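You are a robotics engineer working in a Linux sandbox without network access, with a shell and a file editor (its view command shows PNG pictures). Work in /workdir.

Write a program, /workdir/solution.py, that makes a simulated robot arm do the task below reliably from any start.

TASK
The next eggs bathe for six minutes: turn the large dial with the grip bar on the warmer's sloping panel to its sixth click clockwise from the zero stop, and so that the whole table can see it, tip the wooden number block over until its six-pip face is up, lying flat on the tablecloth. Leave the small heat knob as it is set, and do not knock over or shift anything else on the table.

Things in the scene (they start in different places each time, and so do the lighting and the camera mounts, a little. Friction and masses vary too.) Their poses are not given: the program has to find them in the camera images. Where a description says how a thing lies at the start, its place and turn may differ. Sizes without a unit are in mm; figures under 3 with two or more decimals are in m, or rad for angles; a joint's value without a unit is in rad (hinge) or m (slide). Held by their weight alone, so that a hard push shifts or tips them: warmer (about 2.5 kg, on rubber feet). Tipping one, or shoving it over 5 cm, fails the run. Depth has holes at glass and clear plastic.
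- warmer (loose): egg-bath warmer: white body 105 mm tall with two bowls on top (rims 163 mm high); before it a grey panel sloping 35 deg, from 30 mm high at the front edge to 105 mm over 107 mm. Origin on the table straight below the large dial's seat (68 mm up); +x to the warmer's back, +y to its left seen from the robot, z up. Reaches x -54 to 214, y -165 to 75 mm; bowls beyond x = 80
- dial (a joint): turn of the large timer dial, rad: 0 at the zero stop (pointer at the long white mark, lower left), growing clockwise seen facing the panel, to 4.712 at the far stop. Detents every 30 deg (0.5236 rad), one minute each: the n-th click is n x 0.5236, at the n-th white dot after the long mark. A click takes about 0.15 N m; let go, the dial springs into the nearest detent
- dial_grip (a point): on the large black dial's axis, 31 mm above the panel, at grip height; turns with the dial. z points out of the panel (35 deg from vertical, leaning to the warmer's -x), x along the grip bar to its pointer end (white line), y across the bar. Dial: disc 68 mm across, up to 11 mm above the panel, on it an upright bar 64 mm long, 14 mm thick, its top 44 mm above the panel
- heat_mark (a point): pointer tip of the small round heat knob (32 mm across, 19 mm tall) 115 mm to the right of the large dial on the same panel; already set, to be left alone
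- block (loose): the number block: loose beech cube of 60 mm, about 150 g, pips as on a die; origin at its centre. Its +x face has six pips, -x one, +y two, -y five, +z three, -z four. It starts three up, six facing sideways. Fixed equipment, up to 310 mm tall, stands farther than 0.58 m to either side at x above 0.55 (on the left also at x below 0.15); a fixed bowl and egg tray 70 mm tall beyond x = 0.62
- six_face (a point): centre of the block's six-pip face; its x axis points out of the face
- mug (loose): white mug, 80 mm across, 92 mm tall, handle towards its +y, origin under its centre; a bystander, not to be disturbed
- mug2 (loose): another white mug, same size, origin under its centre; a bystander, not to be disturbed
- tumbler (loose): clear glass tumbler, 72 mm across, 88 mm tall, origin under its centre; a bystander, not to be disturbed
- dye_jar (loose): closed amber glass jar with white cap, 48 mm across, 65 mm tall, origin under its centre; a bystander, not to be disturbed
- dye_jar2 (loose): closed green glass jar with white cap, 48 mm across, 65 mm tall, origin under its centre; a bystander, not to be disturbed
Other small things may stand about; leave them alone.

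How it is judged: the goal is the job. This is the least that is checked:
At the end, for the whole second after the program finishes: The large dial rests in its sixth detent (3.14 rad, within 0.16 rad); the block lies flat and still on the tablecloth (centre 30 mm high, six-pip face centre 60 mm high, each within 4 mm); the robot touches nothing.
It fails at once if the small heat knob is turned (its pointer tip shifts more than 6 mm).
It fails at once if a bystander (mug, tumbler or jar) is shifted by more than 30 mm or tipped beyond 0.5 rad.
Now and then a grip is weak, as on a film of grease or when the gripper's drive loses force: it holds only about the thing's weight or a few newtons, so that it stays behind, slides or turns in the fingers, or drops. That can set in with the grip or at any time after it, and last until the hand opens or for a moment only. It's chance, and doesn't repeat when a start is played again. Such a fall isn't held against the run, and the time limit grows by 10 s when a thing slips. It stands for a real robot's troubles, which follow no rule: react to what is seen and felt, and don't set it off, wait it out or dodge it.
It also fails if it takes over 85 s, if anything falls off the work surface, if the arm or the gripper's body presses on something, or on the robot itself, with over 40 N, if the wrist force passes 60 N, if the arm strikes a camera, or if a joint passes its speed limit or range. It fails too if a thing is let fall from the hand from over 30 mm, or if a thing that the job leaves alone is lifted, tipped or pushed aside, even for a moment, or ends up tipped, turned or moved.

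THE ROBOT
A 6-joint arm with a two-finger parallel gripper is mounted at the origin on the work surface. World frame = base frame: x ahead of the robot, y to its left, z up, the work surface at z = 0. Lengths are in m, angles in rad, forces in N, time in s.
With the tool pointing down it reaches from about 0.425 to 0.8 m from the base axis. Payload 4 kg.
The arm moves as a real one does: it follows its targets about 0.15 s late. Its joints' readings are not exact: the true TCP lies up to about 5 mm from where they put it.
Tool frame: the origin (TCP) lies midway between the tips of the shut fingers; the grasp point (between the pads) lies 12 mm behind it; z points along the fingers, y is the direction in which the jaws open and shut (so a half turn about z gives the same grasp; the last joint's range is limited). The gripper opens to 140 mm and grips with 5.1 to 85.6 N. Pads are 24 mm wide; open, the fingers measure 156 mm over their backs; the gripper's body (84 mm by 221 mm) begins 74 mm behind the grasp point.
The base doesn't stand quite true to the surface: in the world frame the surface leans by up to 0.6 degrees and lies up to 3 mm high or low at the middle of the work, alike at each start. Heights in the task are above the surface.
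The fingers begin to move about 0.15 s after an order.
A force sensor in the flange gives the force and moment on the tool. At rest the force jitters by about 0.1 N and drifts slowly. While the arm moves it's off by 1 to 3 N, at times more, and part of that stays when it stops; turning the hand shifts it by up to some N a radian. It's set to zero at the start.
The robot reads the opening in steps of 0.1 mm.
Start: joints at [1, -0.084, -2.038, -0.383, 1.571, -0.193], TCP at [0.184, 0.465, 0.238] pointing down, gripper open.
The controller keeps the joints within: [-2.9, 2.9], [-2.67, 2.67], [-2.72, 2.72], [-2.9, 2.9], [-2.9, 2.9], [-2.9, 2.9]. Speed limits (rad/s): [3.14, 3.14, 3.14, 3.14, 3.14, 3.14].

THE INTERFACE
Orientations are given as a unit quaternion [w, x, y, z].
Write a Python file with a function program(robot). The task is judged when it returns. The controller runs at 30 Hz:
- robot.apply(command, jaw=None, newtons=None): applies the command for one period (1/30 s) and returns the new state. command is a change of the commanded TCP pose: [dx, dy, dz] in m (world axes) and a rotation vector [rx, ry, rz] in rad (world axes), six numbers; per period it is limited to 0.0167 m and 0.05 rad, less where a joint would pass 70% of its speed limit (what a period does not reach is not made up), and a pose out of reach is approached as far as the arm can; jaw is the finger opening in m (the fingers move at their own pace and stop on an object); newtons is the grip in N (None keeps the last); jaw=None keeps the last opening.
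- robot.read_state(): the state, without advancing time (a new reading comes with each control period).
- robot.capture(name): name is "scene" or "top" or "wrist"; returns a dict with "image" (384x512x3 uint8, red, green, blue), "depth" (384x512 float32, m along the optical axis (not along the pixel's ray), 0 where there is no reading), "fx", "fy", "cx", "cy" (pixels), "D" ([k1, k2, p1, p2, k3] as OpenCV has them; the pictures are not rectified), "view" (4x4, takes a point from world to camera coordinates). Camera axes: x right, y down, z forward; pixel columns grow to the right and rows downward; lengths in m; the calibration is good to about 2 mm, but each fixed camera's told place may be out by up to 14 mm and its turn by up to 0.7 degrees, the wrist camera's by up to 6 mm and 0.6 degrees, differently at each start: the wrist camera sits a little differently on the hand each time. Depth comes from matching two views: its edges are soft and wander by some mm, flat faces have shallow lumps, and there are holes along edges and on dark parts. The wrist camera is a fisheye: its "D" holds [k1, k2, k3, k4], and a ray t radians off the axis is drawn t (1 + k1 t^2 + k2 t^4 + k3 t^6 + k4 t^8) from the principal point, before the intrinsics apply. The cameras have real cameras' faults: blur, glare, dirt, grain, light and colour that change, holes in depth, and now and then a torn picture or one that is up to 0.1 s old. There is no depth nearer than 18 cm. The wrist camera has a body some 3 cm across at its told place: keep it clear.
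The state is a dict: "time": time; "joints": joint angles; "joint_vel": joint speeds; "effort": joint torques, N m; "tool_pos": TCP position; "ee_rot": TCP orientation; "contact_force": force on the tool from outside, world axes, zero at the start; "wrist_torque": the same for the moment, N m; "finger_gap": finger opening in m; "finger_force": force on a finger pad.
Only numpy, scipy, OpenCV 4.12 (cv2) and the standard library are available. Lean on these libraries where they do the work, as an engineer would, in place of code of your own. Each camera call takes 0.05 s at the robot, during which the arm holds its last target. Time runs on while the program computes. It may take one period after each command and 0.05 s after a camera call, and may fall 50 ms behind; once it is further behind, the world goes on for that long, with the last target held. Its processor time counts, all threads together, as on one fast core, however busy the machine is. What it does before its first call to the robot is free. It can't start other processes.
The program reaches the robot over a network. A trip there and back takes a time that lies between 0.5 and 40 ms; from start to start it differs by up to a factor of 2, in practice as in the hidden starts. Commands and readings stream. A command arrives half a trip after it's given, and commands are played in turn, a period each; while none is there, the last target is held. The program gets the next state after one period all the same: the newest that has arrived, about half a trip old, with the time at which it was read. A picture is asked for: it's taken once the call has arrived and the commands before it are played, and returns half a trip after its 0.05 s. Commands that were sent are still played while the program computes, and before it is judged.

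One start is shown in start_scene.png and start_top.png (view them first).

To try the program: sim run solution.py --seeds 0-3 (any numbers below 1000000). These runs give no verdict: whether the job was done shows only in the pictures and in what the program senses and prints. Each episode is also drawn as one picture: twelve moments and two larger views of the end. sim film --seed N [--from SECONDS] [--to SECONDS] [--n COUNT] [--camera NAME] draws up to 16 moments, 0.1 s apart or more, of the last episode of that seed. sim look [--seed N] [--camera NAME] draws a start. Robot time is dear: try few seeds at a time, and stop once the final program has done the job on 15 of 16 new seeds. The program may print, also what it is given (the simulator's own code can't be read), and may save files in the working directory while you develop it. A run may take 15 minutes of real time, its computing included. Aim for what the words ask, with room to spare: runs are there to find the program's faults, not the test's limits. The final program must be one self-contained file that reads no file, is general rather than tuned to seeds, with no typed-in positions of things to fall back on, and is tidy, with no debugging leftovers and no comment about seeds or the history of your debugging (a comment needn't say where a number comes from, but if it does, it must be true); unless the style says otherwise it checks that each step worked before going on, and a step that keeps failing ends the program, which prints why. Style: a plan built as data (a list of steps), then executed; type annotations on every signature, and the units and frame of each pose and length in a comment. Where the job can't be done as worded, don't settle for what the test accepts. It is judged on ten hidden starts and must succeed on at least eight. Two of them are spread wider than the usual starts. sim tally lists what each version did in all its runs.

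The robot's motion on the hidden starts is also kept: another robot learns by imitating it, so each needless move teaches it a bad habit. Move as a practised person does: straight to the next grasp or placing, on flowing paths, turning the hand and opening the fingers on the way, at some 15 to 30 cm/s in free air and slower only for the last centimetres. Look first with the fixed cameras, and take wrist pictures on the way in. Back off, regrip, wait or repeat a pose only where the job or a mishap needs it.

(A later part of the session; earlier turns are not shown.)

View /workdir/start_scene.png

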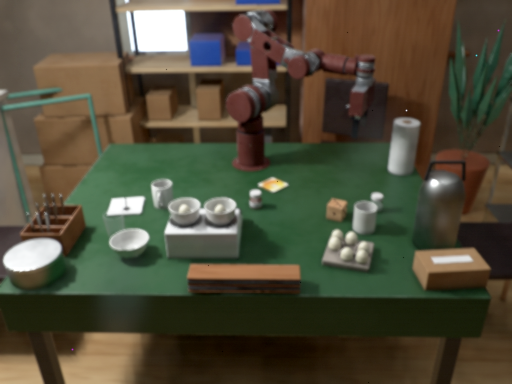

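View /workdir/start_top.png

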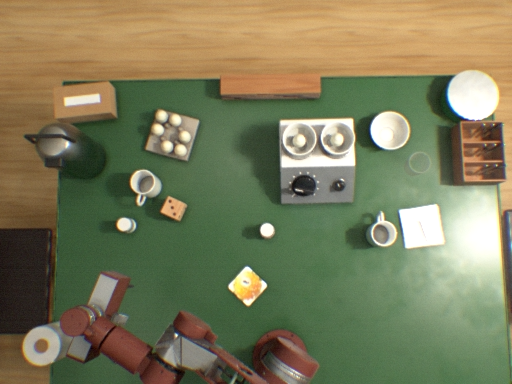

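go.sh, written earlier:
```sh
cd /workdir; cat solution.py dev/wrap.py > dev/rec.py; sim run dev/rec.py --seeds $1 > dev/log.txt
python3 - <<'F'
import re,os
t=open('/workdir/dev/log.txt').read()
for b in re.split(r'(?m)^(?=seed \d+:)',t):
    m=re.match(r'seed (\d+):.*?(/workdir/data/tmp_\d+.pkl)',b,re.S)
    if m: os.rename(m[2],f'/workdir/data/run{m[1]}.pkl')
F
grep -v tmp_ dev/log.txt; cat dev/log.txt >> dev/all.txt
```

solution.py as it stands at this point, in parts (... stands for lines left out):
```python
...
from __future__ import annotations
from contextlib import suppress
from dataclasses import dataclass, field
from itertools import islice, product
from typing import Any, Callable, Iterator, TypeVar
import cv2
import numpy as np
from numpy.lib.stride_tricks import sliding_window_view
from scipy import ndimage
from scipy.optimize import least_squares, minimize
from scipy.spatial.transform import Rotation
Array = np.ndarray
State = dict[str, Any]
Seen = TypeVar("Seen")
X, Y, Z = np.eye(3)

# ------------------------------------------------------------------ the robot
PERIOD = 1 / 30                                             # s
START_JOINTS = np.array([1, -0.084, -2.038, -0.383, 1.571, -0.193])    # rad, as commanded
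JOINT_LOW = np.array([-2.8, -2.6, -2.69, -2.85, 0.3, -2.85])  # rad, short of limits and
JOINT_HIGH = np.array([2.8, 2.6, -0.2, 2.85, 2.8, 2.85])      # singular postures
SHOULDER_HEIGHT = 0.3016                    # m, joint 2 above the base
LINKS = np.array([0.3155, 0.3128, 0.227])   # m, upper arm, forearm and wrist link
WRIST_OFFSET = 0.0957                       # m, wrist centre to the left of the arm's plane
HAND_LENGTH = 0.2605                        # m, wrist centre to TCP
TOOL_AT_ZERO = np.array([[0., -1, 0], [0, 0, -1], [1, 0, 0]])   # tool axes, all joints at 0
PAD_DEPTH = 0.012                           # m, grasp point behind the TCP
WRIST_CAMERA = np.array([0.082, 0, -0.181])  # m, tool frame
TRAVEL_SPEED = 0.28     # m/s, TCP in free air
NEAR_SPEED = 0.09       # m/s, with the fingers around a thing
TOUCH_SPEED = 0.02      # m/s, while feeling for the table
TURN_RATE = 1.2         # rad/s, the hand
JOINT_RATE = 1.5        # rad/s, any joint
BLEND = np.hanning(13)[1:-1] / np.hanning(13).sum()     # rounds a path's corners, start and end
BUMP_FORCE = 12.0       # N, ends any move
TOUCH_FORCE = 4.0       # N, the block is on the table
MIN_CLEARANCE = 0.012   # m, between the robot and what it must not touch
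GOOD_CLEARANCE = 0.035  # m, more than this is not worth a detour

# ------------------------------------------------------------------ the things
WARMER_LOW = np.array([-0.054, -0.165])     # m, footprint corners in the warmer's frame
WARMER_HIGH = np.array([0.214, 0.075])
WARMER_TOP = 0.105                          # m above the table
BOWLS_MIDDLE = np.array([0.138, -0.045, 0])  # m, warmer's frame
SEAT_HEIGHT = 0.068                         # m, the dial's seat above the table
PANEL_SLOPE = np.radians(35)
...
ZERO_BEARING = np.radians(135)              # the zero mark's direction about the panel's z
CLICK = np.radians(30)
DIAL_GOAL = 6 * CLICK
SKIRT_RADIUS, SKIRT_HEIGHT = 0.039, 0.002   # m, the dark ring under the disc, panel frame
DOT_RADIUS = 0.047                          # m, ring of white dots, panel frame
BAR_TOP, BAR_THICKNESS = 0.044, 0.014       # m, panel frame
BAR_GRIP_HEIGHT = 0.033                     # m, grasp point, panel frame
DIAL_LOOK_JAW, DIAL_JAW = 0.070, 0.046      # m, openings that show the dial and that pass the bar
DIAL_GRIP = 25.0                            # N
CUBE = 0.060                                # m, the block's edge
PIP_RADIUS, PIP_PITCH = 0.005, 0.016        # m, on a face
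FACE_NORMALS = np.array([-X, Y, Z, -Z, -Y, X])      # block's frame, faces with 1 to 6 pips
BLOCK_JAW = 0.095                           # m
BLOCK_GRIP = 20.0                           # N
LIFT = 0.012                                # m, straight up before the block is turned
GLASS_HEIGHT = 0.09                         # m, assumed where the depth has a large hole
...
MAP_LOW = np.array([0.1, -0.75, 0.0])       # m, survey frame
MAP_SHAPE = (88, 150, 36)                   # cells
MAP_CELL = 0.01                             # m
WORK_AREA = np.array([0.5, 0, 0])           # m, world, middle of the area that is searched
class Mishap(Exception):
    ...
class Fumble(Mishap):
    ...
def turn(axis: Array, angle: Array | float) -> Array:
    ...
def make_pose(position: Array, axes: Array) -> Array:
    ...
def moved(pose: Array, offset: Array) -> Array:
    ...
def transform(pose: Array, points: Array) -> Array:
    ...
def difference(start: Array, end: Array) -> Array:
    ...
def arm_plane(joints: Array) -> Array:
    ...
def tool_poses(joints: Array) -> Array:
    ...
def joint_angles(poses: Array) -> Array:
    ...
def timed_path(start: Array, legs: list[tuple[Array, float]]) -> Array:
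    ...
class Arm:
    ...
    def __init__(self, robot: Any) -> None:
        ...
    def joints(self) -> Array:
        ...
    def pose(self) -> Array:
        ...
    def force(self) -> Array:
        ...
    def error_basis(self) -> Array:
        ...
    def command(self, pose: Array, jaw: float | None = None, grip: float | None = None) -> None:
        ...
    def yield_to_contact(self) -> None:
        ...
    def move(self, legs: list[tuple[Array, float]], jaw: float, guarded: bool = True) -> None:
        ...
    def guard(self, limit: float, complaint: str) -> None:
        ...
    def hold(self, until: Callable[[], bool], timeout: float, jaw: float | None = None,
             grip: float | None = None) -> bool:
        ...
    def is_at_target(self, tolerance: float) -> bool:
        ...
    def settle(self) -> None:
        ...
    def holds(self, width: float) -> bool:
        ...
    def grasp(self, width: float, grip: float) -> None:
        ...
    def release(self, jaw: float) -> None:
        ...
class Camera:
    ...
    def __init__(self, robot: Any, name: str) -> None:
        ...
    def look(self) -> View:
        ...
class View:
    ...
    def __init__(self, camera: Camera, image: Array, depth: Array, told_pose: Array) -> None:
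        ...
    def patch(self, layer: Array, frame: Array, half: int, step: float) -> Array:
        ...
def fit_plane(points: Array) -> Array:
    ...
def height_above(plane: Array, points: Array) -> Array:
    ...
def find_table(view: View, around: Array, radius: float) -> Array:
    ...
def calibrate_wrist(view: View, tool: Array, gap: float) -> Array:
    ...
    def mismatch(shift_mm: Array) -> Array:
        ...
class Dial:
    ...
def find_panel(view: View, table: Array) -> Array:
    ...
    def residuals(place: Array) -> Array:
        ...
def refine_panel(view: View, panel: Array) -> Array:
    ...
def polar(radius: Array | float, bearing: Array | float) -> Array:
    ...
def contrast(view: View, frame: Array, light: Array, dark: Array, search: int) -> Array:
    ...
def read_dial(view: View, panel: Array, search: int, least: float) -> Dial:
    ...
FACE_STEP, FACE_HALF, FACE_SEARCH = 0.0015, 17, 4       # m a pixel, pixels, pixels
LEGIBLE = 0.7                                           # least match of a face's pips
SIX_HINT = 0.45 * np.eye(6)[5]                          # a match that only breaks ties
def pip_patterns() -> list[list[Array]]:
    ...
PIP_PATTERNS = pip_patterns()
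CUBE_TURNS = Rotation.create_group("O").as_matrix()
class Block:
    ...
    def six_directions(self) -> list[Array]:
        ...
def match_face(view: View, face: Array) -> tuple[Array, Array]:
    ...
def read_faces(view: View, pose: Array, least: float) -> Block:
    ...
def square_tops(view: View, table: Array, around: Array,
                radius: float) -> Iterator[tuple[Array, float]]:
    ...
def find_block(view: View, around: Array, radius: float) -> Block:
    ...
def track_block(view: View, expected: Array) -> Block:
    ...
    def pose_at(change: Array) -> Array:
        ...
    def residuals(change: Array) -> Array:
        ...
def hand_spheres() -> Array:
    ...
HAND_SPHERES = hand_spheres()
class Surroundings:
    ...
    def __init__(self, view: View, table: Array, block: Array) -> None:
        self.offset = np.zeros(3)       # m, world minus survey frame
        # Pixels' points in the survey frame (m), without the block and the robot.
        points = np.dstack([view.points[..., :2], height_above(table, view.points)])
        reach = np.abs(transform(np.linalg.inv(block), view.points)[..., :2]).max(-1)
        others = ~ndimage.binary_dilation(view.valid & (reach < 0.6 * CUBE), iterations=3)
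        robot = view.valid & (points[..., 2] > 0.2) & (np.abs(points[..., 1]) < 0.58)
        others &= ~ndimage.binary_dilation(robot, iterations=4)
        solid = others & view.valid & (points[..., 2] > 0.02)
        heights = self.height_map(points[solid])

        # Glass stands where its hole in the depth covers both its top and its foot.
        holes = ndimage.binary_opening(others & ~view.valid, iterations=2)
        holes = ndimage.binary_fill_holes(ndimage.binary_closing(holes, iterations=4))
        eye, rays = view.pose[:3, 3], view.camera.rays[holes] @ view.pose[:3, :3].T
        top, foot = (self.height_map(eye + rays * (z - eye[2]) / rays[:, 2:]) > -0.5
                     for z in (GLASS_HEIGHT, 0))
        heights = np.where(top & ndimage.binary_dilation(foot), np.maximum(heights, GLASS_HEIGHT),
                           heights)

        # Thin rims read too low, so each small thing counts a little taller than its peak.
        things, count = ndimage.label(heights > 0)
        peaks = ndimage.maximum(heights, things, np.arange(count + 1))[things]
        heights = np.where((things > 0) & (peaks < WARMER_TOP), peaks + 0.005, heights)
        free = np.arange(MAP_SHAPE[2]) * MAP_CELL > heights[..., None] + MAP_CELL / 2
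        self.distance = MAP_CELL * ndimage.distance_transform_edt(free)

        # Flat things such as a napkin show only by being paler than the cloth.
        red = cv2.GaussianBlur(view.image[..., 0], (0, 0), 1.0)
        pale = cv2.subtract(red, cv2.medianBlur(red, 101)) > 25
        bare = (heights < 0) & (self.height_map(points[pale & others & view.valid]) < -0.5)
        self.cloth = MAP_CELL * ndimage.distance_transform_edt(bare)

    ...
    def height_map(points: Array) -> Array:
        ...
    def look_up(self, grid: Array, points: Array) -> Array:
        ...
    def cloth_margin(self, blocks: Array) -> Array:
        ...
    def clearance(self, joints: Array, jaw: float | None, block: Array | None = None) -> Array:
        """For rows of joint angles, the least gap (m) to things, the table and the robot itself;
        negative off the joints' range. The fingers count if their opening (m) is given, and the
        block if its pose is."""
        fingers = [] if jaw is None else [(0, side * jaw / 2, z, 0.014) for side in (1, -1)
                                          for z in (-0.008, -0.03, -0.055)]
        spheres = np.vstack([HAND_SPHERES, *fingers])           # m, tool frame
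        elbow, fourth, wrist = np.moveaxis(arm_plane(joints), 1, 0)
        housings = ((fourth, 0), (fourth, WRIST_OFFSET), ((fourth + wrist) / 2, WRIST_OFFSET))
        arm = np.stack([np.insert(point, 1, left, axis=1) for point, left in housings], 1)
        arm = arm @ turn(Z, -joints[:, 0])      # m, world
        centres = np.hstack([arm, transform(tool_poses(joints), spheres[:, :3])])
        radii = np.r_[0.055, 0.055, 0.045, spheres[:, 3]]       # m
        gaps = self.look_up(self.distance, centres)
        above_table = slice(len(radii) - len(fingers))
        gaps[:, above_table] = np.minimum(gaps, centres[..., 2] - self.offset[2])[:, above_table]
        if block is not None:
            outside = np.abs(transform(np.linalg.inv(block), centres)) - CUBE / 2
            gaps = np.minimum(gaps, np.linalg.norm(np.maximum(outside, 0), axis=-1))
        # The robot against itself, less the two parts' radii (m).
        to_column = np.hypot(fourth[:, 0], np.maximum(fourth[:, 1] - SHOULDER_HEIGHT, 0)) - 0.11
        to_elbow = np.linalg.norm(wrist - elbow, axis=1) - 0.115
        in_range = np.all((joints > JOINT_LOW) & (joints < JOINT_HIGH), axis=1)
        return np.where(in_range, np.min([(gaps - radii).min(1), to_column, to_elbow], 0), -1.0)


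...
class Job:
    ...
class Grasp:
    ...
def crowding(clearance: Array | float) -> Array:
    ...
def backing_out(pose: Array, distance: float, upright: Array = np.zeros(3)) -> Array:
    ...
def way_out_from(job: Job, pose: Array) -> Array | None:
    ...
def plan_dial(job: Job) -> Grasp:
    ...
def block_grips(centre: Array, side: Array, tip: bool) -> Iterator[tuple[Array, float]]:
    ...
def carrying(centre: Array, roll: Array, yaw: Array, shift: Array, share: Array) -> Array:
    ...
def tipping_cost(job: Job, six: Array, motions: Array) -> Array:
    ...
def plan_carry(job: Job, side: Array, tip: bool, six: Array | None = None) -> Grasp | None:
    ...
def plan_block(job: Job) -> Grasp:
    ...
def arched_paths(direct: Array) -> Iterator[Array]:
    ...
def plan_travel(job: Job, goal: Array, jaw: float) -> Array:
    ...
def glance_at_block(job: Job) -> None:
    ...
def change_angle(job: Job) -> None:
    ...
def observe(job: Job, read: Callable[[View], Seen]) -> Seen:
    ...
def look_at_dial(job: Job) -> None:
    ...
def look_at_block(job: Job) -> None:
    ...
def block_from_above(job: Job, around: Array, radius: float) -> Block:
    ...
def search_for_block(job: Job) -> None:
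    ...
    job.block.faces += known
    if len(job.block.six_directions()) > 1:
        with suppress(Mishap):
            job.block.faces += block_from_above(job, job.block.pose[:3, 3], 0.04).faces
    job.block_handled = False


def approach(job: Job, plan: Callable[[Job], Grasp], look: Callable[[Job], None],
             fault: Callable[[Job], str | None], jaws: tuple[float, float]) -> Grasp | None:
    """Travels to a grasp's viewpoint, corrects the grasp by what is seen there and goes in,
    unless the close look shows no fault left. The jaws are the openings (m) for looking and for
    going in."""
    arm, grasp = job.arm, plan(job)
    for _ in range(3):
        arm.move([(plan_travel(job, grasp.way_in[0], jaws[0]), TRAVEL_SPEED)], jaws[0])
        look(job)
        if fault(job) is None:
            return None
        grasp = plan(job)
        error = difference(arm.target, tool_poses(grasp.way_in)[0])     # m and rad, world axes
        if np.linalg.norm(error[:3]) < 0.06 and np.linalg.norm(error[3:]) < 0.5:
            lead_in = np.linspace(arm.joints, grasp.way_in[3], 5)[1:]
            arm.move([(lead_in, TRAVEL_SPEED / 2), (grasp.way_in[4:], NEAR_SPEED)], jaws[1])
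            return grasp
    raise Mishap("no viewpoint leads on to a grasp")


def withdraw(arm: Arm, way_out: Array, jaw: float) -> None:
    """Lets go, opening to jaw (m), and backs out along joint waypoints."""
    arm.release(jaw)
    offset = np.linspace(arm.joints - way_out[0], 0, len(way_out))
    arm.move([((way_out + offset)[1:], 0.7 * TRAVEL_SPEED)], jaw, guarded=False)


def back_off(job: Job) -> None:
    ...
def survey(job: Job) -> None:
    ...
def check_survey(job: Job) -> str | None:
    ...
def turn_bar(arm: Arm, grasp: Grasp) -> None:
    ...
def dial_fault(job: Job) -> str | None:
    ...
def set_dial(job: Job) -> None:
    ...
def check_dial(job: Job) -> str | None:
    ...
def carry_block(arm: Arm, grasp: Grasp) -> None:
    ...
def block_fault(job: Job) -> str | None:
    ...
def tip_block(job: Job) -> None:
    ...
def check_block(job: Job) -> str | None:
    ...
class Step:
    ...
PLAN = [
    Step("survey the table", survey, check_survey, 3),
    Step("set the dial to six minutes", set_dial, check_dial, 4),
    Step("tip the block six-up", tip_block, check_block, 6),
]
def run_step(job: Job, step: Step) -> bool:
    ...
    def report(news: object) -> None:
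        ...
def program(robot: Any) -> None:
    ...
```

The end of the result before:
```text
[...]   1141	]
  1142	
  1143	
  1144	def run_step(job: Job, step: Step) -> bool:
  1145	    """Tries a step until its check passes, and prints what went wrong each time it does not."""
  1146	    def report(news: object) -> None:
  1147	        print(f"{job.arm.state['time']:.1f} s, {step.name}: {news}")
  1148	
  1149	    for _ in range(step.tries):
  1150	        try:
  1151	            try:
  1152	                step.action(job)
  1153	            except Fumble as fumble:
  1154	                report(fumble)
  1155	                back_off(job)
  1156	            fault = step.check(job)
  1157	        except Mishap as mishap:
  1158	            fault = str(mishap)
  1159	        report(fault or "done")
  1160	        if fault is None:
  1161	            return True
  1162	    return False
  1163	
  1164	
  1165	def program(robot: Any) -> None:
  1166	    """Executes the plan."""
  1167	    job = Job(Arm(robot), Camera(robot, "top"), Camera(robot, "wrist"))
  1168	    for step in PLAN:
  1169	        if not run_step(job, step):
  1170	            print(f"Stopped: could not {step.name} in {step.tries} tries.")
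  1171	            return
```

```bash
cd /workdir && sed -n 830,876p solution.py; cat dev/plan.py dev/mc.py dev/go.sh dev/ed.py; sim tally | tail -20
```

```text
    for cost, grip, way_in, i in sorted(options, key=lambda option: option[0]):
        carry = carrying(centre, roll, yaws[i], shifts[i], np.linspace(0, 1, 19))
        held, end = transform(carry, centre[None])[:, 0], motions[i] @ grip
        work = joint_angles(np.vstack([carry @ grip, end[None]]))
        way_out = backing_out(end, 0.09, 0.4 * np.cross(Z, end[:3, 2]))
        cloth = around.look_up(around.cloth, held)
        if (around.look_up(around.distance, held).min() > 0.8 * CUBE
                and cloth.min() >= 0.9 * min(cloth[0], 0.7 * CUBE)
                and np.abs(np.diff(work, axis=0)).max() < 0.35
                and around.clearance(np.vstack([work, way_out]), BLOCK_JAW).min() >= MIN_CLEARANCE):
            return Grasp(way_in, work, way_out, cost)
    return None


def plan_block(job: Job) -> Grasp:
    """The grasp that tips the six up, or else one that prepares for that. While the six's side
    is in doubt, the side towards the hand is tried first; its viewpoint settles the matter."""
    block = job.block.pose
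    to_hand = (job.arm.target - block)[:3, 3] * [1, 1, 0]
    six = max(job.block.six_directions(), key=lambda direction: direction @ to_hand)
    sides = [sign * block[:3, axis] for axis in (0, 1) for sign in (1, -1)]
    sideways = abs(six[2]) < 0.5
    tips = [(six, True)] if sideways else [(side, True) for side in sides if six[2] < 0]
    shifts = [(side, False, six if sideways else None) for side in sides[::2]]
    for choices in (tips, shifts):
        grasps = [grasp for choice in choices if (grasp := plan_carry(job, *choice))]
        if grasps:
            return min(grasps, key=lambda grasp: grasp.cost)
    raise Mishap("the arm has no clear grasp on the block")


def arched_paths(direct: Array) -> Iterator[Array]:
    """A path of joint waypoints, then ever higher arches over it with the same ends."""
    yield direct
    bulge = np.abs(np.sin(np.linspace(0, np.pi, len(direct))))
    for height, shape in product((0.04, 0.08, 0.13, 0.2), (bulge, np.sqrt(bulge))):     # m
        for outward in (0, 1):
            poses = tool_poses(direct)
            poses[:, 2, 3] += height * shape
            poses[:, :2, 3] *= 1 + outward * height * bulge[:, None]
            yield joint_angles(poses)
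        yield direct - np.outer(2 * height * shape, np.eye(6)[1])      # by the shoulder alone


def plan_travel(job: Job, goal: Array, jaw: float) -> Array:
    """Joint waypoints to the goal joints, arching over whatever is in the way."""
    share, options = np.linspace(0, 1, 30), []
from off import *
def info(job,g,jaw):
    P=S.tool_poses(g.work[[0,-1]]); return f"tilt {np.degrees(np.arccos(-P[:,2,2])).round()} z {S.moved(P[0],-S.Z*.012)[2,3]-.012:.3f} q6 {g.work[[0,-1],5]} shift {np.linalg.norm((S.moved(P[1],-S.Z*.012)-S.moved(P[0],-S.Z*.012))[:2,3]):.3f} clr {job.around.clearance(np.vstack([g.way_in,g.work,g.way_out]),jaw).min():.3f} dur {len(S.timed_path(g.work[0],[(g.work[1:],.2)]))/30:.1f}"
def trav(job,g,jaw):
    w=S.plan_travel(job,g.way_in[0],jaw); p=S.timed_path(job.arm.joints,[(w,S.TRAVEL_SPEED)]); z=S.tool_poses(p)[:,2,3]
    return f"travel {len(p)/30:.1f}s zmax {z.max():.2f} clr {job.around.clearance(p,jaw,job.block.pose).min():.3f}"
ims=[]
for s in range(16):
    job=mkjob(load(s)); g=S.plan_dial(job); job.arm.target=S.tool_poses(g.way_out)[-1]
    top=job.block.faces[0][1]
    v=job.top.look(); a=[]
    for k in range(4):
        R=S.turn(S.Z,k*np.pi/2)@job.block.pose[:3,:3]; p=v.patch(v.brightness,S.make_pose(job.block.pose[:3,3]+S.Z*.03+S.Z*0,R),16,.001)
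        a.append((p[0,0]+p[-1,-1]-p[0,-1]-p[-1,0])-.01*R[1,0])
    k0=int(np.argmin(a))
    for k in range(4):
        six=S.turn(S.Z,(k+k0)*np.pi/2)@job.block.pose[:3,0]; job.block.six_directions=lambda:[six]
        t=time.process_time()
        try: g=S.plan_block(job); o=(round(time.process_time()-t,2),round(np.degrees(np.arctan2(six[1],six[0]))),info(job,g,.095),trav(job,g,.095))
        except S.Mishap as e: o=(six,e,'FAIL [0. 0.]')
        if k==0 or '[0. 0.]' in o[2] or '[20. 20.]' in o[2]: print(s,'*' if k==0 else '     ',*o)
    h=(job.around.distance==0).sum(2)*.01-.01
    ims.append(cv2.resize(np.where(((job.around.cloth==0)&(h<0))[...,None],255,hm(h,h>=0))[::-1,::-1].astype(np.uint8),None,fx=3,fy=3,interpolation=0))
    c=(job.block.pose[:2,3]-S.MAP_LOW[:2])/.01; cv2.circle(ims[-1],(int((149.5-c[1])*3),int((87.5-c[0])*3)),9,(255,0,255),1)
cv2.imwrite('dev/a.png',np.vstack([np.hstack(ims[i*4:i*4+4]) for i in range(4)]))
from rp import *
import collections
rng=np.random.default_rng(int(sys.argv[1])); C=collections.Counter(); tm=0
for s in range(16):
    job=mkjob(load(s)); A=job.around; B0=job.block.pose.copy(); P0=job.dial.panel.copy()
    g=S.plan_dial(job); T=S.tool_poses(g.way_out)[-1]
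    n=0
    while n<14:
        p=np.array([rng.uniform(.27,.6),rng.uniform(-.52,.52),.03])
        if not .42<np.hypot(*p[:2])<.76 or A.look_up(A.distance,p[None])[0]<.075 or A.look_up(A.cloth,p[None])[0]<.055: continue
        n+=1; job.arm.target=T; job.block=S.Block(S.make_pose(p,S.turn(S.Z,rng.uniform(0,6.3))),[]); job.block.faces=[(job.block.pose[:3,0],np.eye(6)[5])]
        t=time.process_time()
        try:
            g=S.plan_block(job); S.plan_travel(job,g.way_in[0],.095); P=S.tool_poses(g.work[[0,-1]]); C['tip' if abs((P[1,:3,:3]@P[0,:3,:3].T)[2,2])<.5 else 'shift']+=1
        except S.Mishap as e: C['fail']+=1; print(s,p,job.block.pose[:2,0],A.look_up(A.distance,p[None]),e)
        tm=max(tm,time.process_time()-t)
    for r in(.42,.44,.47,.68):
      for k in(0,1,2,3):
        A.offset=np.zeros(3); A.offset[0]=np.sqrt(r*r-P0[1,3]**2)-P0[0,3]; P=P0.copy(); P[:3,3]+=A.offset; job.block.pose=B0.copy(); job.block.pose[:3,3]+=A.offset; job.dial=S.Dial(P,k*S.CLICK+.01); job.arm.target=S.tool_poses(S.START_JOINTS[None])[0]; n=0
        try:
            while abs(job.dial.angle-S.DIAL_GOAL)>.05:
                g=S.plan_dial(job); S.plan_travel(job,g.way_in[0],.07); W=S.tool_poses(g.work)[:,:3,:3]; job.dial.angle-=(S.Rotation.from_matrix(W[1:]@W[:-1].transpose(0,2,1)).as_rotvec()@P[:3,2]).sum(); job.arm.target=S.tool_poses(g.way_out)[-1]; n+=1
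            C[f'dial{r}:{n}']+=1
        except S.Mishap as e: C[f'dial{r}:X']+=1; print(s,r,k,n,e)
print(sorted(C.items()),tm)
cd /workdir; cat solution.py dev/wrap.py > dev/rec.py; sim run dev/rec.py --seeds $1 > dev/log.txt
python3 - <<'F'
import re,os
t=open('/workdir/dev/log.txt').read()
for b in re.split(r'(?m)^(?=seed \d+:)',t):
    m=re.match(r'seed (\d+):.*?(/workdir/data/tmp_\d+.pkl)',b,re.S)
    if m: os.rename(m[2],f'/workdir/data/run{m[1]}.pkl')
F
grep -v tmp_ dev/log.txt; cat dev/log.txt >> dev/all.txt
s=open('/workdir/solution.py').read()
def rep(a,b):
    global s
    assert s.count(a)==1,(s.count(a),a); s=s.replace(a,b)
def between(a,b,new):
    global s
    i=s.index(a); j=s.index(b,i) if b else len(s); s=s[:i]+new+s[j:]
def save(): open('/workdir/solution.py','w').write(s)
versions 1-1: 2 runs
version 2, dev/cap.py: 16 runs, on seeds 0-15; peak wrist force 0 N, highest fall 0 mm, largest shift of a thing to be left alone 0 mm
version 3, dev/kin.py: 1 runs, on seeds 0; peak wrist force 1 N, highest fall 0 mm, largest shift of a thing to be left alone 0 mm
version 4, dev/rec.py: 2 runs, on seeds 0-1; peak wrist force 45 N, highest fall 0 mm, largest shift of a thing to be left alone 5 mm
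version 5, dev/rec.py: 2 runs, on seeds 0,11; peak wrist force 16 N, highest fall 0 mm, largest shift of a thing to be left alone 1 mm
version 6, dev/rec.py: 6 runs, on seeds 4,6-7,9,12,14; peak wrist force 9 N, highest fall 0 mm, largest shift of a thing to be left alone 0 mm
version 7, dev/rec.py: 8 runs, on seeds 100-107; peak wrist force 11 N, highest fall 0 mm, largest shift of a thing to be left alone 0 mm
version 8, dev/rec.py: 1 runs, on seeds 2; peak wrist force 18 N, highest fall 2 mm, largest shift of a thing to be left alone 0 mm
version 9, dev/rec.py: 1 runs, on seeds 8; peak wrist force 13 N, highest fall 2 mm, largest shift of a thing to be left alone 0 mm
version 10, dev/rec.py: 1 runs, on seeds 13; peak wrist force 10 N, highest fall 5 mm, largest shift of a thing to be left alone 0 mm
version 11, dev/rec.py: 1 runs, on seeds 3; peak wrist force 9 N, highest fall 0 mm, largest shift of a thing to be left alone 1 mm
version 12, solution.py as it stands: 16 runs, on seeds 200-215; peak wrist force 25 N, highest fall 0 mm, largest shift of a thing to be left alone 2 mm
version 13, dev/rec.py: 3 runs, on seeds 202,210,212; peak wrist force 18 N, highest fall 0 mm, largest shift of a thing to be left alone 0 mm
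```

```bash
cd /workdir/dev && cat rp.py off.py | head -70; grep -A14 -E '^seed (210|212)' log.txt | head -90
```

```text
from off import *
class One:
    def capture(s,n): return s.c
def replay(s):
    s0,log,caps=pickle.load(open(f'/workdir/data/run{s}.pkl','rb'))
    job=mkjob({'state':s0,'top':[c[1] for c in caps if c[0]=='top'][:2],'wrist':[caps[0][1],caps[3][1]]})
    o=One(); job.wrist.robot=o
    def view(k): o.c=caps[k][1]; return job.wrist.look()
    return job,view,caps,log
def pose(st): return S.make_pose(st['tool_pos'],S.Rotation.from_quat(st['ee_rot'],scalar_first=True).as_matrix())
import sys,time; sys.path[:0]=['/workdir/dev','/workdir']
from u import *
import solution as S
np.set_printoptions(precision=3,suppress=True,linewidth=170)
class Fake:
    def __init__(s,d): s.d=d; s.n={}
    def read_state(s): return s.d['state']
    def capture(s,n): i=s.n.get(n,0); s.n[n]=i+1; return s.d[n][i%len(s.d[n])]
def mkjob(d):
    r=Fake(d); job=S.Job(S.Arm(r),S.Camera(r,'top'),S.Camera(r,'wrist')); S.survey(job); return job
if __name__=='__main__':
  q=np.random.uniform(-1,1,(5,6))*.5+S.START_JOINTS; print(abs(S.joint_angles(S.tool_poses(q))-q).max())
  ims=[]
  for s in range(16):
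    t=time.process_time()
    try: job=mkjob(load(s))
    except S.Mishap as e: print(s,e); continue
    print(s,round(time.process_time()-t,2),job.dial.panel[:2,3],round(job.dial.angle/S.CLICK,2),job.block.pose[:2,3],[(m.argmax()+1,round(float(m.max()),2)) for n,m in job.block.faces],len(job.block.six_directions()),job.block.six_directions()[0],job.around.cloth_margin(job.block.pose))
    h=(job.around.distance==0).sum(2)*.01-.01
    ims.append(cv2.resize(np.where(((job.around.cloth==0)&(h<0))[...,None],255,hm(h,h>=0))[::-1,::-1].astype(np.uint8),None,fx=3,fy=3,interpolation=0))
  ims+=[ims[0]*0]*16
  cv2.imwrite('dev/a.png',np.vstack([np.hstack(ims[i*4:i*4+4]) for i in range(4)]))
seed 210: ran (21.92 s, 0.17 s of it while the program computed)
  peaks (forces smoothed over 0.04 s; joint_speed as a share of its limit): {'wrist_N': 18.03, 'joint_speed': 0.48}
  printed:
        0.0 0 calibrate_wrist [-0.0036 -0.0023 -0.0025]
        0.0 2 read_dial [ 0.4848 -0.0581  0.0643] n [-0.5434 -0.1837  0.8192] click 0.00
        0.0 2 find_block [ 0.3953 -0.2309  0.0285] yaw 24 3:0.95 6:0.45 6:0.45
        find_block MISHAP too little depth in the picture
    0.0 s, survey the table: done
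        0.0 3 plan_dial tilt [35. 43.] q6 [0.23 2.8 ] to [ 0.4725 -0.0583]
        3.1 4 read_dial [ 0.4872 -0.0296  0.074 ] n [-0.5516 -0.1912  0.8119] click 0.02
        3.1 5 find_block [ 0.3998 -0.2041  0.0343] yaw 24 3:0.97 6:0.45 6:0.45 5:0.91
        3.1 5 plan_dial tilt [35. 44.] q6 [-2.84 -0.27] to [ 0.4748 -0.0299]
        6.2 6 read_dial [ 0.4863 -0.0298  0.0731] n [-0.535  -0.1889  0.8235] click 0.05
        6.2 6 plan_dial tilt [34. 43.] q6 [-2.84 -0.27] to [ 0.4742 -0.0301]
        12.5 7 read_dial [ 0.4868 -0.0315  0.0738] n [-0.5526 -0.1795  0.8139] click 5.99
--
seed 212: ran (26.33 s, 0.65 s of it while the program computed)
  peaks (forces smoothed over 0.04 s; joint_speed as a share of its limit): {'wrist_N': 11.18, 'joint_speed': 0.49}
  printed:
        0.0 0 calibrate_wrist [ 0.0029 -0.0055 -0.0004]
        0.0 2 read_dial [ 0.5536 -0.0926  0.0694] n [-0.5717 -0.0462  0.8192] click 1.03
        0.0 2 find_block [ 0.3994 -0.2647  0.0315] yaw 30 3:0.95 6:0.45 6:0.45
        find_block MISHAP too little depth in the picture
    0.0 s, survey the table: done
        0.0 3 plan_dial tilt [35. 35.] q6 [-2.31  0.29] to [ 0.5416 -0.0936]
        3.5 4 read_dial [ 0.5515 -0.0899  0.0722] n [-0.5737 -0.0462  0.8177] click 0.99
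        find_block MISHAP the block is not in sight
        3.5 5 plan_dial tilt [35. 35.] q6 [-2.33  0.3 ] to [ 0.5394 -0.0909]
        8.6 6 read_dial [ 0.5509 -0.0876  0.0719] n [-0.5652 -0.0607  0.8228] click 6.03
        8.6 7 find_block [ 0.3994 -0.2641  0.0345] yaw 33 3:0.95 6:0.45 6:0.45 5:0.93
    8.6 s, set the dial to six minutes: done
--
seed 210 drawn, picture: /workdir/pics/film_60_210.png
seed 212 drawn, picture: /workdir/pics/film_60_212.png
2 run
```

```bash
cd /workdir/dev && cat > e30.py <<'E'
from ed import *
rep('''JOINT_LOW = np.array([-2.8, -2.6, -2.69, -2.85, 0.3, -2.85])  # rad, short of limits and
JOINT_HIGH = np.array([2.8, 2.6, -0.2, 2.85, 2.8, 2.85])      # singular postures
''','''JOINT_LOW = np.array([-2.8, -2.6, -2.69, -2.87, 0.3, -2.87])  # rad, short of limits and
JOINT_HIGH = np.array([2.8, 2.6, -0.2, 2.87, 2.8, 2.87])      # singular postures
JOINT_RESERVE = np.array([0, 0, 0.02, 0.08, 0, 0.08])         # rad, kept in a cautious plan
''')
rep('''GOOD_CLEARANCE = 0.035  # m, more than this is not worth a detour
''','''GOOD_CLEARANCE = 0.035  # m, more than this is not worth a detour
ROOM_RESERVE = 0.003    # m, further clearance kept in a cautious plan
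''')
rep('''        self.offset = np.zeros(3)       # m, world minus survey frame
''','''        self.offset = np.zeros(3)       # m, world minus survey frame
        self.cautious = False           # whether clearances leave the reserves untouched
''')
rep('''        in_range = np.all((joints > JOINT_LOW) & (joints < JOINT_HIGH), axis=1)
        return np.where(in_range, np.min([(gaps - radii).min(1), to_column, to_elbow], 0), -1.0)
''','''        room = np.min([(gaps - radii).min(1), to_column, to_elbow], 0)
        to_limits = np.minimum(joints - JOINT_LOW, JOINT_HIGH - joints)
        in_range = np.all(to_limits > self.cautious * JOINT_RESERVE, axis=1)
        return np.where(in_range, room - self.cautious * ROOM_RESERVE, -1.0)
''')
between('def approach(','def withdraw(','''def plan_cautiously(job: Job, plan: Callable[[Job], Grasp]) -> Grasp:
    """A grasp with reserves, so that it still holds once a close look has corrected it; failing
    that, one without."""
    job.around.cautious = True
    try:
        with suppress(Mishap):
            return plan(job)
    finally:
        job.around.cautious = False
    return plan(job)


def starts_near(arm: Arm, grasp: Grasp) -> bool:
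    """Whether the hand can go in to the grasp from where it is."""
    error = difference(arm.target, tool_poses(grasp.way_in)[0])     # m and rad, world axes
    return np.linalg.norm(error[:3]) < 0.06 and np.linalg.norm(error[3:]) < 0.5


def approach(job: Job, plan: Callable[[Job], Grasp], look: Callable[[Job], None],
             fault: Callable[[Job], str | None], jaws: tuple[float, float]) -> Grasp | None:
    """Travels to a grasp's viewpoint, corrects the grasp by what is seen there and goes in,
    unless the close look shows no fault left. The jaws are the openings (m) for looking and for
    going in."""
    arm, grasp = job.arm, plan_cautiously(job, plan)
    for _ in range(3):
        arm.move([(plan_travel(job, grasp.way_in[0], jaws[0]), TRAVEL_SPEED)], jaws[0])
        look(job)
        if fault(job) is None:
            return None
        grasp = plan(job)
        if not starts_near(arm, grasp):
            grasp = plan_cautiously(job, plan)
        if starts_near(arm, grasp):
            lead_in = np.linspace(arm.joints, grasp.way_in[3], 5)[1:]
            arm.move([(lead_in, TRAVEL_SPEED / 2), (grasp.way_in[4:], NEAR_SPEED)], jaws[1])
            return grasp
    raise Mishap("no viewpoint leads on to a grasp")


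''')
save()
E
python3 e30.py
cat > mc2.py <<'E'
import sys
ver=sys.argv[1]
sys.path[:0]=['/workdir/dev','/workdir']
if ver=='old':
    import v1; sys.modules['solution']=v1
from rp import *
import collections
rng=np.random.default_rng(0); C=collections.Counter()
def near(job,g):
    e=S.difference(job.arm.target,S.tool_poses(g.way_in)[0]); return np.linalg.norm(e[:3])<.06 and np.linalg.norm(e[3:])<.5
def first(job,p): return p(job) if ver=='old' else S.plan_cautiously(job,p)
def second(job,p):
    g=p(job)
    if ver!='old' and not near(job,g): g=S.plan_cautiously(job,p)
    return g
def kind(g):
    P=S.tool_poses(g.work[[0,-1]]); return 'tip' if abs((P[1,:3,:3]@P[0,:3,:3].T)[2,2])<.5 else 'shift'
for s in range(16):
    job=mkjob(load(s)); A=job.around; B0=job.block.pose.copy(); P0=job.dial.panel.copy()
    g=S.plan_dial(job); T=S.tool_poses(g.way_out)[-1]; n=0
    while n<14:
        p=B0[:3,3]+[rng.normal(0,.04),rng.normal(0,.06),0]; yaw=rng.uniform(0,6.3); d=np.r_[rng.normal(0,.004,2),0]; dy=rng.normal(0,.04)
        A.offset=np.zeros(3)
        if not .42<np.hypot(*p[:2])<.76 or A.look_up(A.distance,p[None])[0]<.07 or A.look_up(A.cloth,p[None])[0]<.05: continue
        n+=1; job.arm.target=T
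        def setb(p,yaw):
            job.block=S.Block(S.make_pose(p,S.turn(S.Z,yaw)),[]); job.block.faces=[(job.block.pose[:3,0],np.eye(6)[5])]
        try:
            setb(p,yaw); g=first(job,S.plan_block); job.arm.target=S.tool_poses(g.way_in)[0]
            setb(p+d,yaw+dy); A.offset=d; h=second(job,S.plan_block); C[kind(g),kind(h),bool(near(job,h))]+=1
        except S.Mishap as e: C['fail']+=1
    for r in(.46,.49,.52,.56):
      for k in(0,0,1,2):
        A.offset=np.zeros(3); A.offset[0]=np.sqrt(r*r-P0[1,3]**2)-P0[0,3]; P=P0.copy(); P[:3,3]+=A.offset; P[:3,:3]=S.turn(S.Z,rng.normal(0,.1))@P[:3,:3]; job.block.pose=B0.copy(); job.block.pose[:3,3]+=A.offset; job.dial=S.Dial(P,k*S.CLICK+.01); job.arm.target=S.tool_poses(S.START_JOINTS[None])[0]
        d=np.r_[rng.normal(0,.011,2),rng.normal(0,.003)]; dy=rng.normal(0,.015); da=rng.normal(0,.02)
        try:
            g=first(job,S.plan_dial); job.arm.target=S.tool_poses(g.way_in)[0]
            P=P.copy(); P[:3,3]+=d; P[:3,:3]=S.turn(S.Z,dy)@P[:3,:3]; A.offset=A.offset+d*[1,1,0]; job.block.pose[:2,3]+=d[:2]; job.dial=S.Dial(P,k*S.CLICK+da)
            h=second(job,S.plan_dial); W=S.tool_poses(h.work)[:,:3,:3]; a=job.dial.angle-(S.Rotation.from_matrix(W[1:]@W[:-1].transpose(0,2,1)).as_rotvec()@P[:3,2]).sum()
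            C['dial','one' if abs(a-np.pi)<.1 else 'two',bool(near(job,h))]+=1
        except S.Mishap as e: C['dialfail']+=1
print(ver,sorted(C.items(),key=str))
E
(python3 mc2.py old & python3 mc2.py new; wait)
```

```text
old [('dialfail', 1), (('dial', 'one', False), 13), (('dial', 'one', True), 214), (('dial', 'two', False), 3), (('dial', 'two', True), 25), (('shift', 'shift', True), 9), (('shift', 'tip', False), 1), (('tip', 'tip', True), 214)]
new [('dialfail', 1), (('dial', 'one', False), 12), (('dial', 'one', True), 211), (('dial', 'two', False), 5), (('dial', 'two', True), 27), (('shift', 'shift', True), 15), (('shift', 'tip', False), 2), (('shift', 'tip', True), 2), (('tip', 'tip', True), 205)]
```

```bash
cd /workdir/dev && sed -i "s/            C\['dial','one'/            if not near(job,h): print(s,r,k,'q6',g.work[[0,-1],5],h.work[[0,-1],5],len(g.work),len(h.work),'cost',round(float(g.cost),1),round(float(h.cost),1),S.difference(job.arm.target,S.tool_poses(h.way_in)[0]))\n&/" mc2.py && python3 mc2.py old
```

```text
0 0.46 0 q6 [0.893 2.55 ] [0.26  0.574] 17 6 cost 15.8 29.1 [-0.012 -0.054  0.005  0.662 -0.027  0.247]
0 0.49 1 q6 [-2.056  0.552] [-1.71   0.201] 21 22 cost 1.8 3.8 [-0.039  0.035 -0.018 -0.546 -0.493 -0.185]
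1 0.46 1 q6 [-1.391  1.217] [-1.107  0.881] 21 22 cost 1.7 3.3 [-0.029  0.01  -0.021 -0.409 -0.626 -0.083]
2 0.46 2 q6 [-0.484  0.54 ] [-1.038  1.048] 17 17 cost 1.8 1.3 [ 0.015 -0.018  0.012  0.484  0.038  0.283]
2 0.49 0 q6 [-2.277  0.855] [-2.019  0.48 ] 25 25 cost 1.5 3.5 [-0.036  0.023 -0.023 -0.383 -0.579 -0.204]
5 0.49 0 q6 [-2.492  0.64 ] [-1.967  0.115] 25 25 cost 1.7 5.6 [-0.054  0.045 -0.03  -0.647 -0.751 -0.352]
8 0.49 1 q6 [-2.159  0.449] [-1.754  0.11 ] 21 21 cost 1.8 3.0 [-0.046  0.051 -0.03  -0.6   -0.746 -0.255]
9 0.46 0 q6 [-1.878 -0.018] [-2.352  0.82 ] 21 26 cost 10.8 0.9 [ 0.041 -0.033  0.021  0.603  0.513  0.29 ]
9 0.49 1 q6 [-2.088  0.52 ] [-1.699  0.162] 21 21 cost 1.8 3.8 [-0.032  0.042 -0.017 -0.574 -0.438 -0.216]
10 0.49 0 q6 [-2.278  0.853] [-1.881  0.255] 25 26 cost 1.6 5.4 [-0.034  0.018 -0.028 -0.651 -0.507 -0.328]
10 0.49 0 q6 [-2.35   0.781] [-1.858  0.226] 25 26 cost 1.6 5.4 [-0.035  0.034 -0.031 -0.632 -0.53  -0.369]
11 0.46 0 q6 [-2.116 -0.196] [-2.407 -0.04 ] 21 22 cost 11.0 7.7 [ 0.033 -0.032  0.014  0.402  0.419  0.158]
12 0.46 0 q6 [-1.955  0.531] [-1.703  0.32 ] 21 22 cost 7.4 8.7 [-0.033  0.001 -0.02  -0.101 -0.636 -0.119]
13 0.49 0 q6 [-2.169  0.962] [-1.81   0.462] 25 26 cost 1.4 3.8 [-0.038  0.031 -0.029 -0.642 -0.537 -0.273]
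13 0.49 1 q6 [-1.709  0.899] [-1.339  0.594] 21 21 cost 1.5 1.7 [-0.031  0.036 -0.024 -0.487 -0.336 -0.212]
15 0.49 0 q6 [-2.519  0.613] [-2.073  0.217] 25 25 cost 1.7 5.1 [-0.047  0.025 -0.026 -0.327 -0.766 -0.295]
old [('dialfail', 1), (('dial', 'one', False), 13), (('dial', 'one', True), 214), (('dial', 'two', False), 3), (('dial', 'two', True), 25), (('shift', 'shift', True), 9), (('shift', 'tip', False), 1), (('tip', 'tip', True), 214)]
```

```bash
cd /workdir/dev && cp ../solution.py v2_try.py && cp v1.py ../solution.py && python3 plan.py | grep '\*'; grep -A34 -E '^seed 212: ran' log.txt | tail -22
```

```text
0 * 0.04 102 tilt [35. 55.] z 0.030 q6 [0.568 0.679] shift 0.000 clr 0.027 dur 2.0 travel 1.9s zmax 0.21 clr 0.025
1 * 0.03 75 tilt [45. 45.] z 0.030 q6 [1.385 0.657] shift 0.000 clr 0.053 dur 1.7 travel 1.6s zmax 0.14 clr 0.024
2 * 0.03 66 tilt [45. 45.] z 0.030 q6 [1.473 0.749] shift 0.000 clr 0.053 dur 1.7 travel 1.8s zmax 0.16 clr 0.024
3 * 0.03 60 tilt [45. 45.] z 0.030 q6 [1.316 0.701] shift 0.000 clr 0.053 dur 1.7 travel 2.2s zmax 0.16 clr 0.024
4 * 0.03 39 tilt [45. 45.] z 0.030 q6 [2.136 1.136] shift 0.000 clr 0.036 dur 1.7 travel 2.0s zmax 0.18 clr 0.024
5 * 0.04 54 tilt [35. 55.] z 0.030 q6 [2.767 2.061] shift 0.000 clr 0.030 dur 2.0 travel 2.3s zmax 0.17 clr 0.025
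6 * 0.07 72 tilt [45. 45.] z 0.030 q6 [-0.567 -0.913] shift 0.120 clr 0.021 dur 2.0 travel 2.8s zmax 0.17 clr 0.024
7 * 0.02 111 tilt [35. 55.] z 0.030 q6 [0.294 0.486] shift 0.000 clr 0.028 dur 2.1 travel 1.8s zmax 0.16 clr 0.025
8 * 0.04 81 tilt [35. 55.] z 0.030 q6 [-0.656 -1.213] shift 0.000 clr 0.037 dur 1.8 travel 2.4s zmax 0.20 clr 0.025
9 * 0.03 132 tilt [35. 55.] z 0.045 q6 [1.449 0.616] shift 0.030 clr 0.017 dur 1.8 travel 1.8s zmax 0.14 clr 0.028
10 * 0.14 123 tilt [ 0. nan] z 0.030 q6 [1.482 2.529] shift 0.000 clr 0.104 dur 1.3 travel 2.0s zmax 0.14 clr 0.035
11 * 0.03 54 tilt [25. 65.] z 0.030 q6 [-0.374 -1.614] shift 0.000 clr 0.023 dur 2.0 travel 2.3s zmax 0.19 clr 0.029
12 * 0.13 39 tilt [0. 0.] z 0.030 q6 [0.148 0.155] shift 0.085 clr 0.026 dur 0.9 travel 2.6s zmax 0.21 clr 0.035
13 * 0.04 36 tilt [25. 65.] z 0.030 q6 [-1.295 -2.309] shift 0.000 clr 0.022 dur 1.8 travel 2.2s zmax 0.17 clr 0.029
14 * 0.03 108 tilt [35. 55.] z 0.045 q6 [2.094 1.987] shift 0.030 clr 0.015 dur 1.8 travel 2.3s zmax 0.17 clr 0.024
15 * 0.05 87 tilt [45. 45.] z 0.030 q6 [2.457 1.928] shift 0.080 clr 0.032 dur 1.7 travel 2.2s zmax 0.17 clr 0.024
        3.5 4 read_dial [ 0.5515 -0.0899  0.0722] n [-0.5737 -0.0462  0.8177] click 0.99
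        find_block MISHAP the block is not in sight
        3.5 5 plan_dial tilt [35. 35.] q6 [-2.33  0.3 ] to [ 0.5394 -0.0909]
        8.6 6 read_dial [ 0.5509 -0.0876  0.0719] n [-0.5652 -0.0607  0.8228] click 6.03
        8.6 7 find_block [ 0.3994 -0.2641  0.0345] yaw 33 3:0.95 6:0.45 6:0.45 5:0.93
    8.6 s, set the dial to six minutes: done
        8.6 7 plan_block tilt [25. 65.] q6 [-2.84 -2.83] to [ 0.3992 -0.2513]
        11.6 8 find_block [ 0.3982 -0.2636  0.0348] yaw 33 3:0.96 6:0.45 6:0.45 6:0.94
        11.6 8 plan_block tilt [0. 0.] q6 [-1.36 -1.01] to [ 0.3982 -0.2636]
        13.7 9 find_block [ 0.3985 -0.2641  0.0346] yaw 33 3:0.94 6:0.45 6:0.45 5:0.92
        13.7 9 plan_block tilt [0. 0.] q6 [-1.36 -1.01] to [ 0.3985 -0.2641]
        17.7 10 find_block [ 0.3987 -0.2647  0.0347] yaw 12 3:0.96 6:0.45 6:0.45 5:0.93
    17.7 s, tip the block six-up: the six is not up
        17.7 10 plan_block tilt [35. 55.] q6 [0.69 0.24] to [ 0.3967 -0.2551]
        19.6 11 find_block [ 0.3983 -0.2621  0.0332] yaw 12 3:0.96 6:0.45 6:0.45
        19.6 11 plan_block tilt [35. 55.] q6 [0.69 0.24] to [ 0.3963 -0.2525]
        24.9 12 find_block [ 0.398  -0.26    0.0343] yaw 12 6:0.97 3:0.94 6:0.45 6:0.45
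    24.9 s, tip the block six-up: done
    /workdir/data/tmp_946889938.pkl
seed 210 drawn, picture: /workdir/pics/film_60_210.png
seed 212 drawn, picture: /workdir/pics/film_60_212.png
2 run
/workdir/dev/plan.py:3: RuntimeWarning: invalid value encountered in arccos
  P=S.tool_poses(g.work[[0,-1]]); return f"tilt {np.degrees(np.arccos(-P[:,2,2])).round()} z {S.moved(P[0],-S.Z*.012)[2,3]-.012:.3f} q6 {g.work[[0,-1],5]} shift {np.linalg.norm((S.moved(P[1],-S.Z*.012)-S.moved(P[0],-S.Z*.012))[:2,3]):.3f} clr {job.around.clearance(np.vstack([g.way_in,g.work,g.way_out]),jaw).min():.3f} dur {len(S.timed_path(g.work[0],[(g.work[1:],.2)]))/30:.1f}"
```

```bash
cd /workdir/dev && cat > t31.py <<'E'
from rp import *
for lim,mc in ((2.80,.012),(2.82,.012),(2.85,.012),(2.88,.012),(2.88,.010)):
    S.JOINT_LOW[[3,5]]=-lim; S.JOINT_HIGH[[3,5]]=lim; S.MIN_CLEARANCE=mc
    job,view,caps,log=replay(210)
    g=S.plan_dial(job); a=g.work[[0,-1],5]; job.arm.target=S.tool_poses(g.way_in)[0]
    b=job.dial; v=view(4); job.dial=S.read_dial(v,S.refine_panel(v,b.panel),35,.25); job.around.offset=(job.dial.panel-b.panel)[:3,3]*[1,1,0]; job.block.pose[:3,3]+=job.around.offset
    h=S.plan_dial(job); print(lim,mc,210,a,len(g.work),h.work[[0,-1],5],len(h.work))
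    job,view,caps,log=replay(212)
    b=job.dial; v=view(4); job.dial=S.read_dial(v,S.refine_panel(v,b.panel),35,.25); job.around.offset=(job.dial.panel-b.panel)[:3,3]*[1,1,0]; job.block.pose[:3,3]+=job.around.offset
    job.arm.target=S.tool_poses(S.plan_dial(job).way_out)[-1]
    job.block.faces+=S.track_block(view(7),job.block.pose).faces
    g=S.plan_block(job); job.arm.target=S.tool_poses(g.way_in)[0]
    b=job.block; job.block=S.track_block(view(8),b.pose); job.around.offset+=(job.block.pose-b.pose)[:3,3]; job.around.offset[2]=job.block.pose[2,3]-.03
    h=S.plan_block(job); print('     ',212,g.work[[0,-1],5],float(g.cost),h.work[[0,-1],5],float(h.cost))
E
python3 t31.py
```

```text
2.8 0.012 210 [-0.039  2.578] 21 [0.038 2.644] 21
      212 [0.262 0.611] 1.464952945479236 [0.208 0.557] 0.5910721715841104
2.82 0.012 210 [0.227 2.802] 25 [0.038 2.644] 21
      212 [0.262 0.611] 1.464952945479236 [0.208 0.557] 0.5910721715841104
2.85 0.012 210 [0.227 2.802] 25 [-2.841 -0.274] 25
      212 [-2.836 -2.829] 3.29423586106784 [-1.362 -1.013] 1.285968902155246
2.88 0.012 210 [0.227 2.802] 25 [0.301 2.867] 25
      212 [-2.836 -2.829] 3.29423586106784 [-1.362 -1.013] 1.285968902155246
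2.88 0.01 210 [0.227 2.802] 25 [0.301 2.867] 25
      212 [-2.836 -2.829] 3.29423586106784 [-1.362 -1.013] 1.285968902155246
```

```bash
cd /workdir && cmp solution.py dev/v1.py && python3 -m py_compile solution.py && sim tally | grep 'as it stands'; grep -nE 'open\(|pickle|seed|TODO' solution.py
```

```text
version 12, solution.py as it stands: 16 runs, on seeds 200-215; peak wrist force 25 N, highest fall 0 mm, largest shift of a thing to be left alone 2 mm
```

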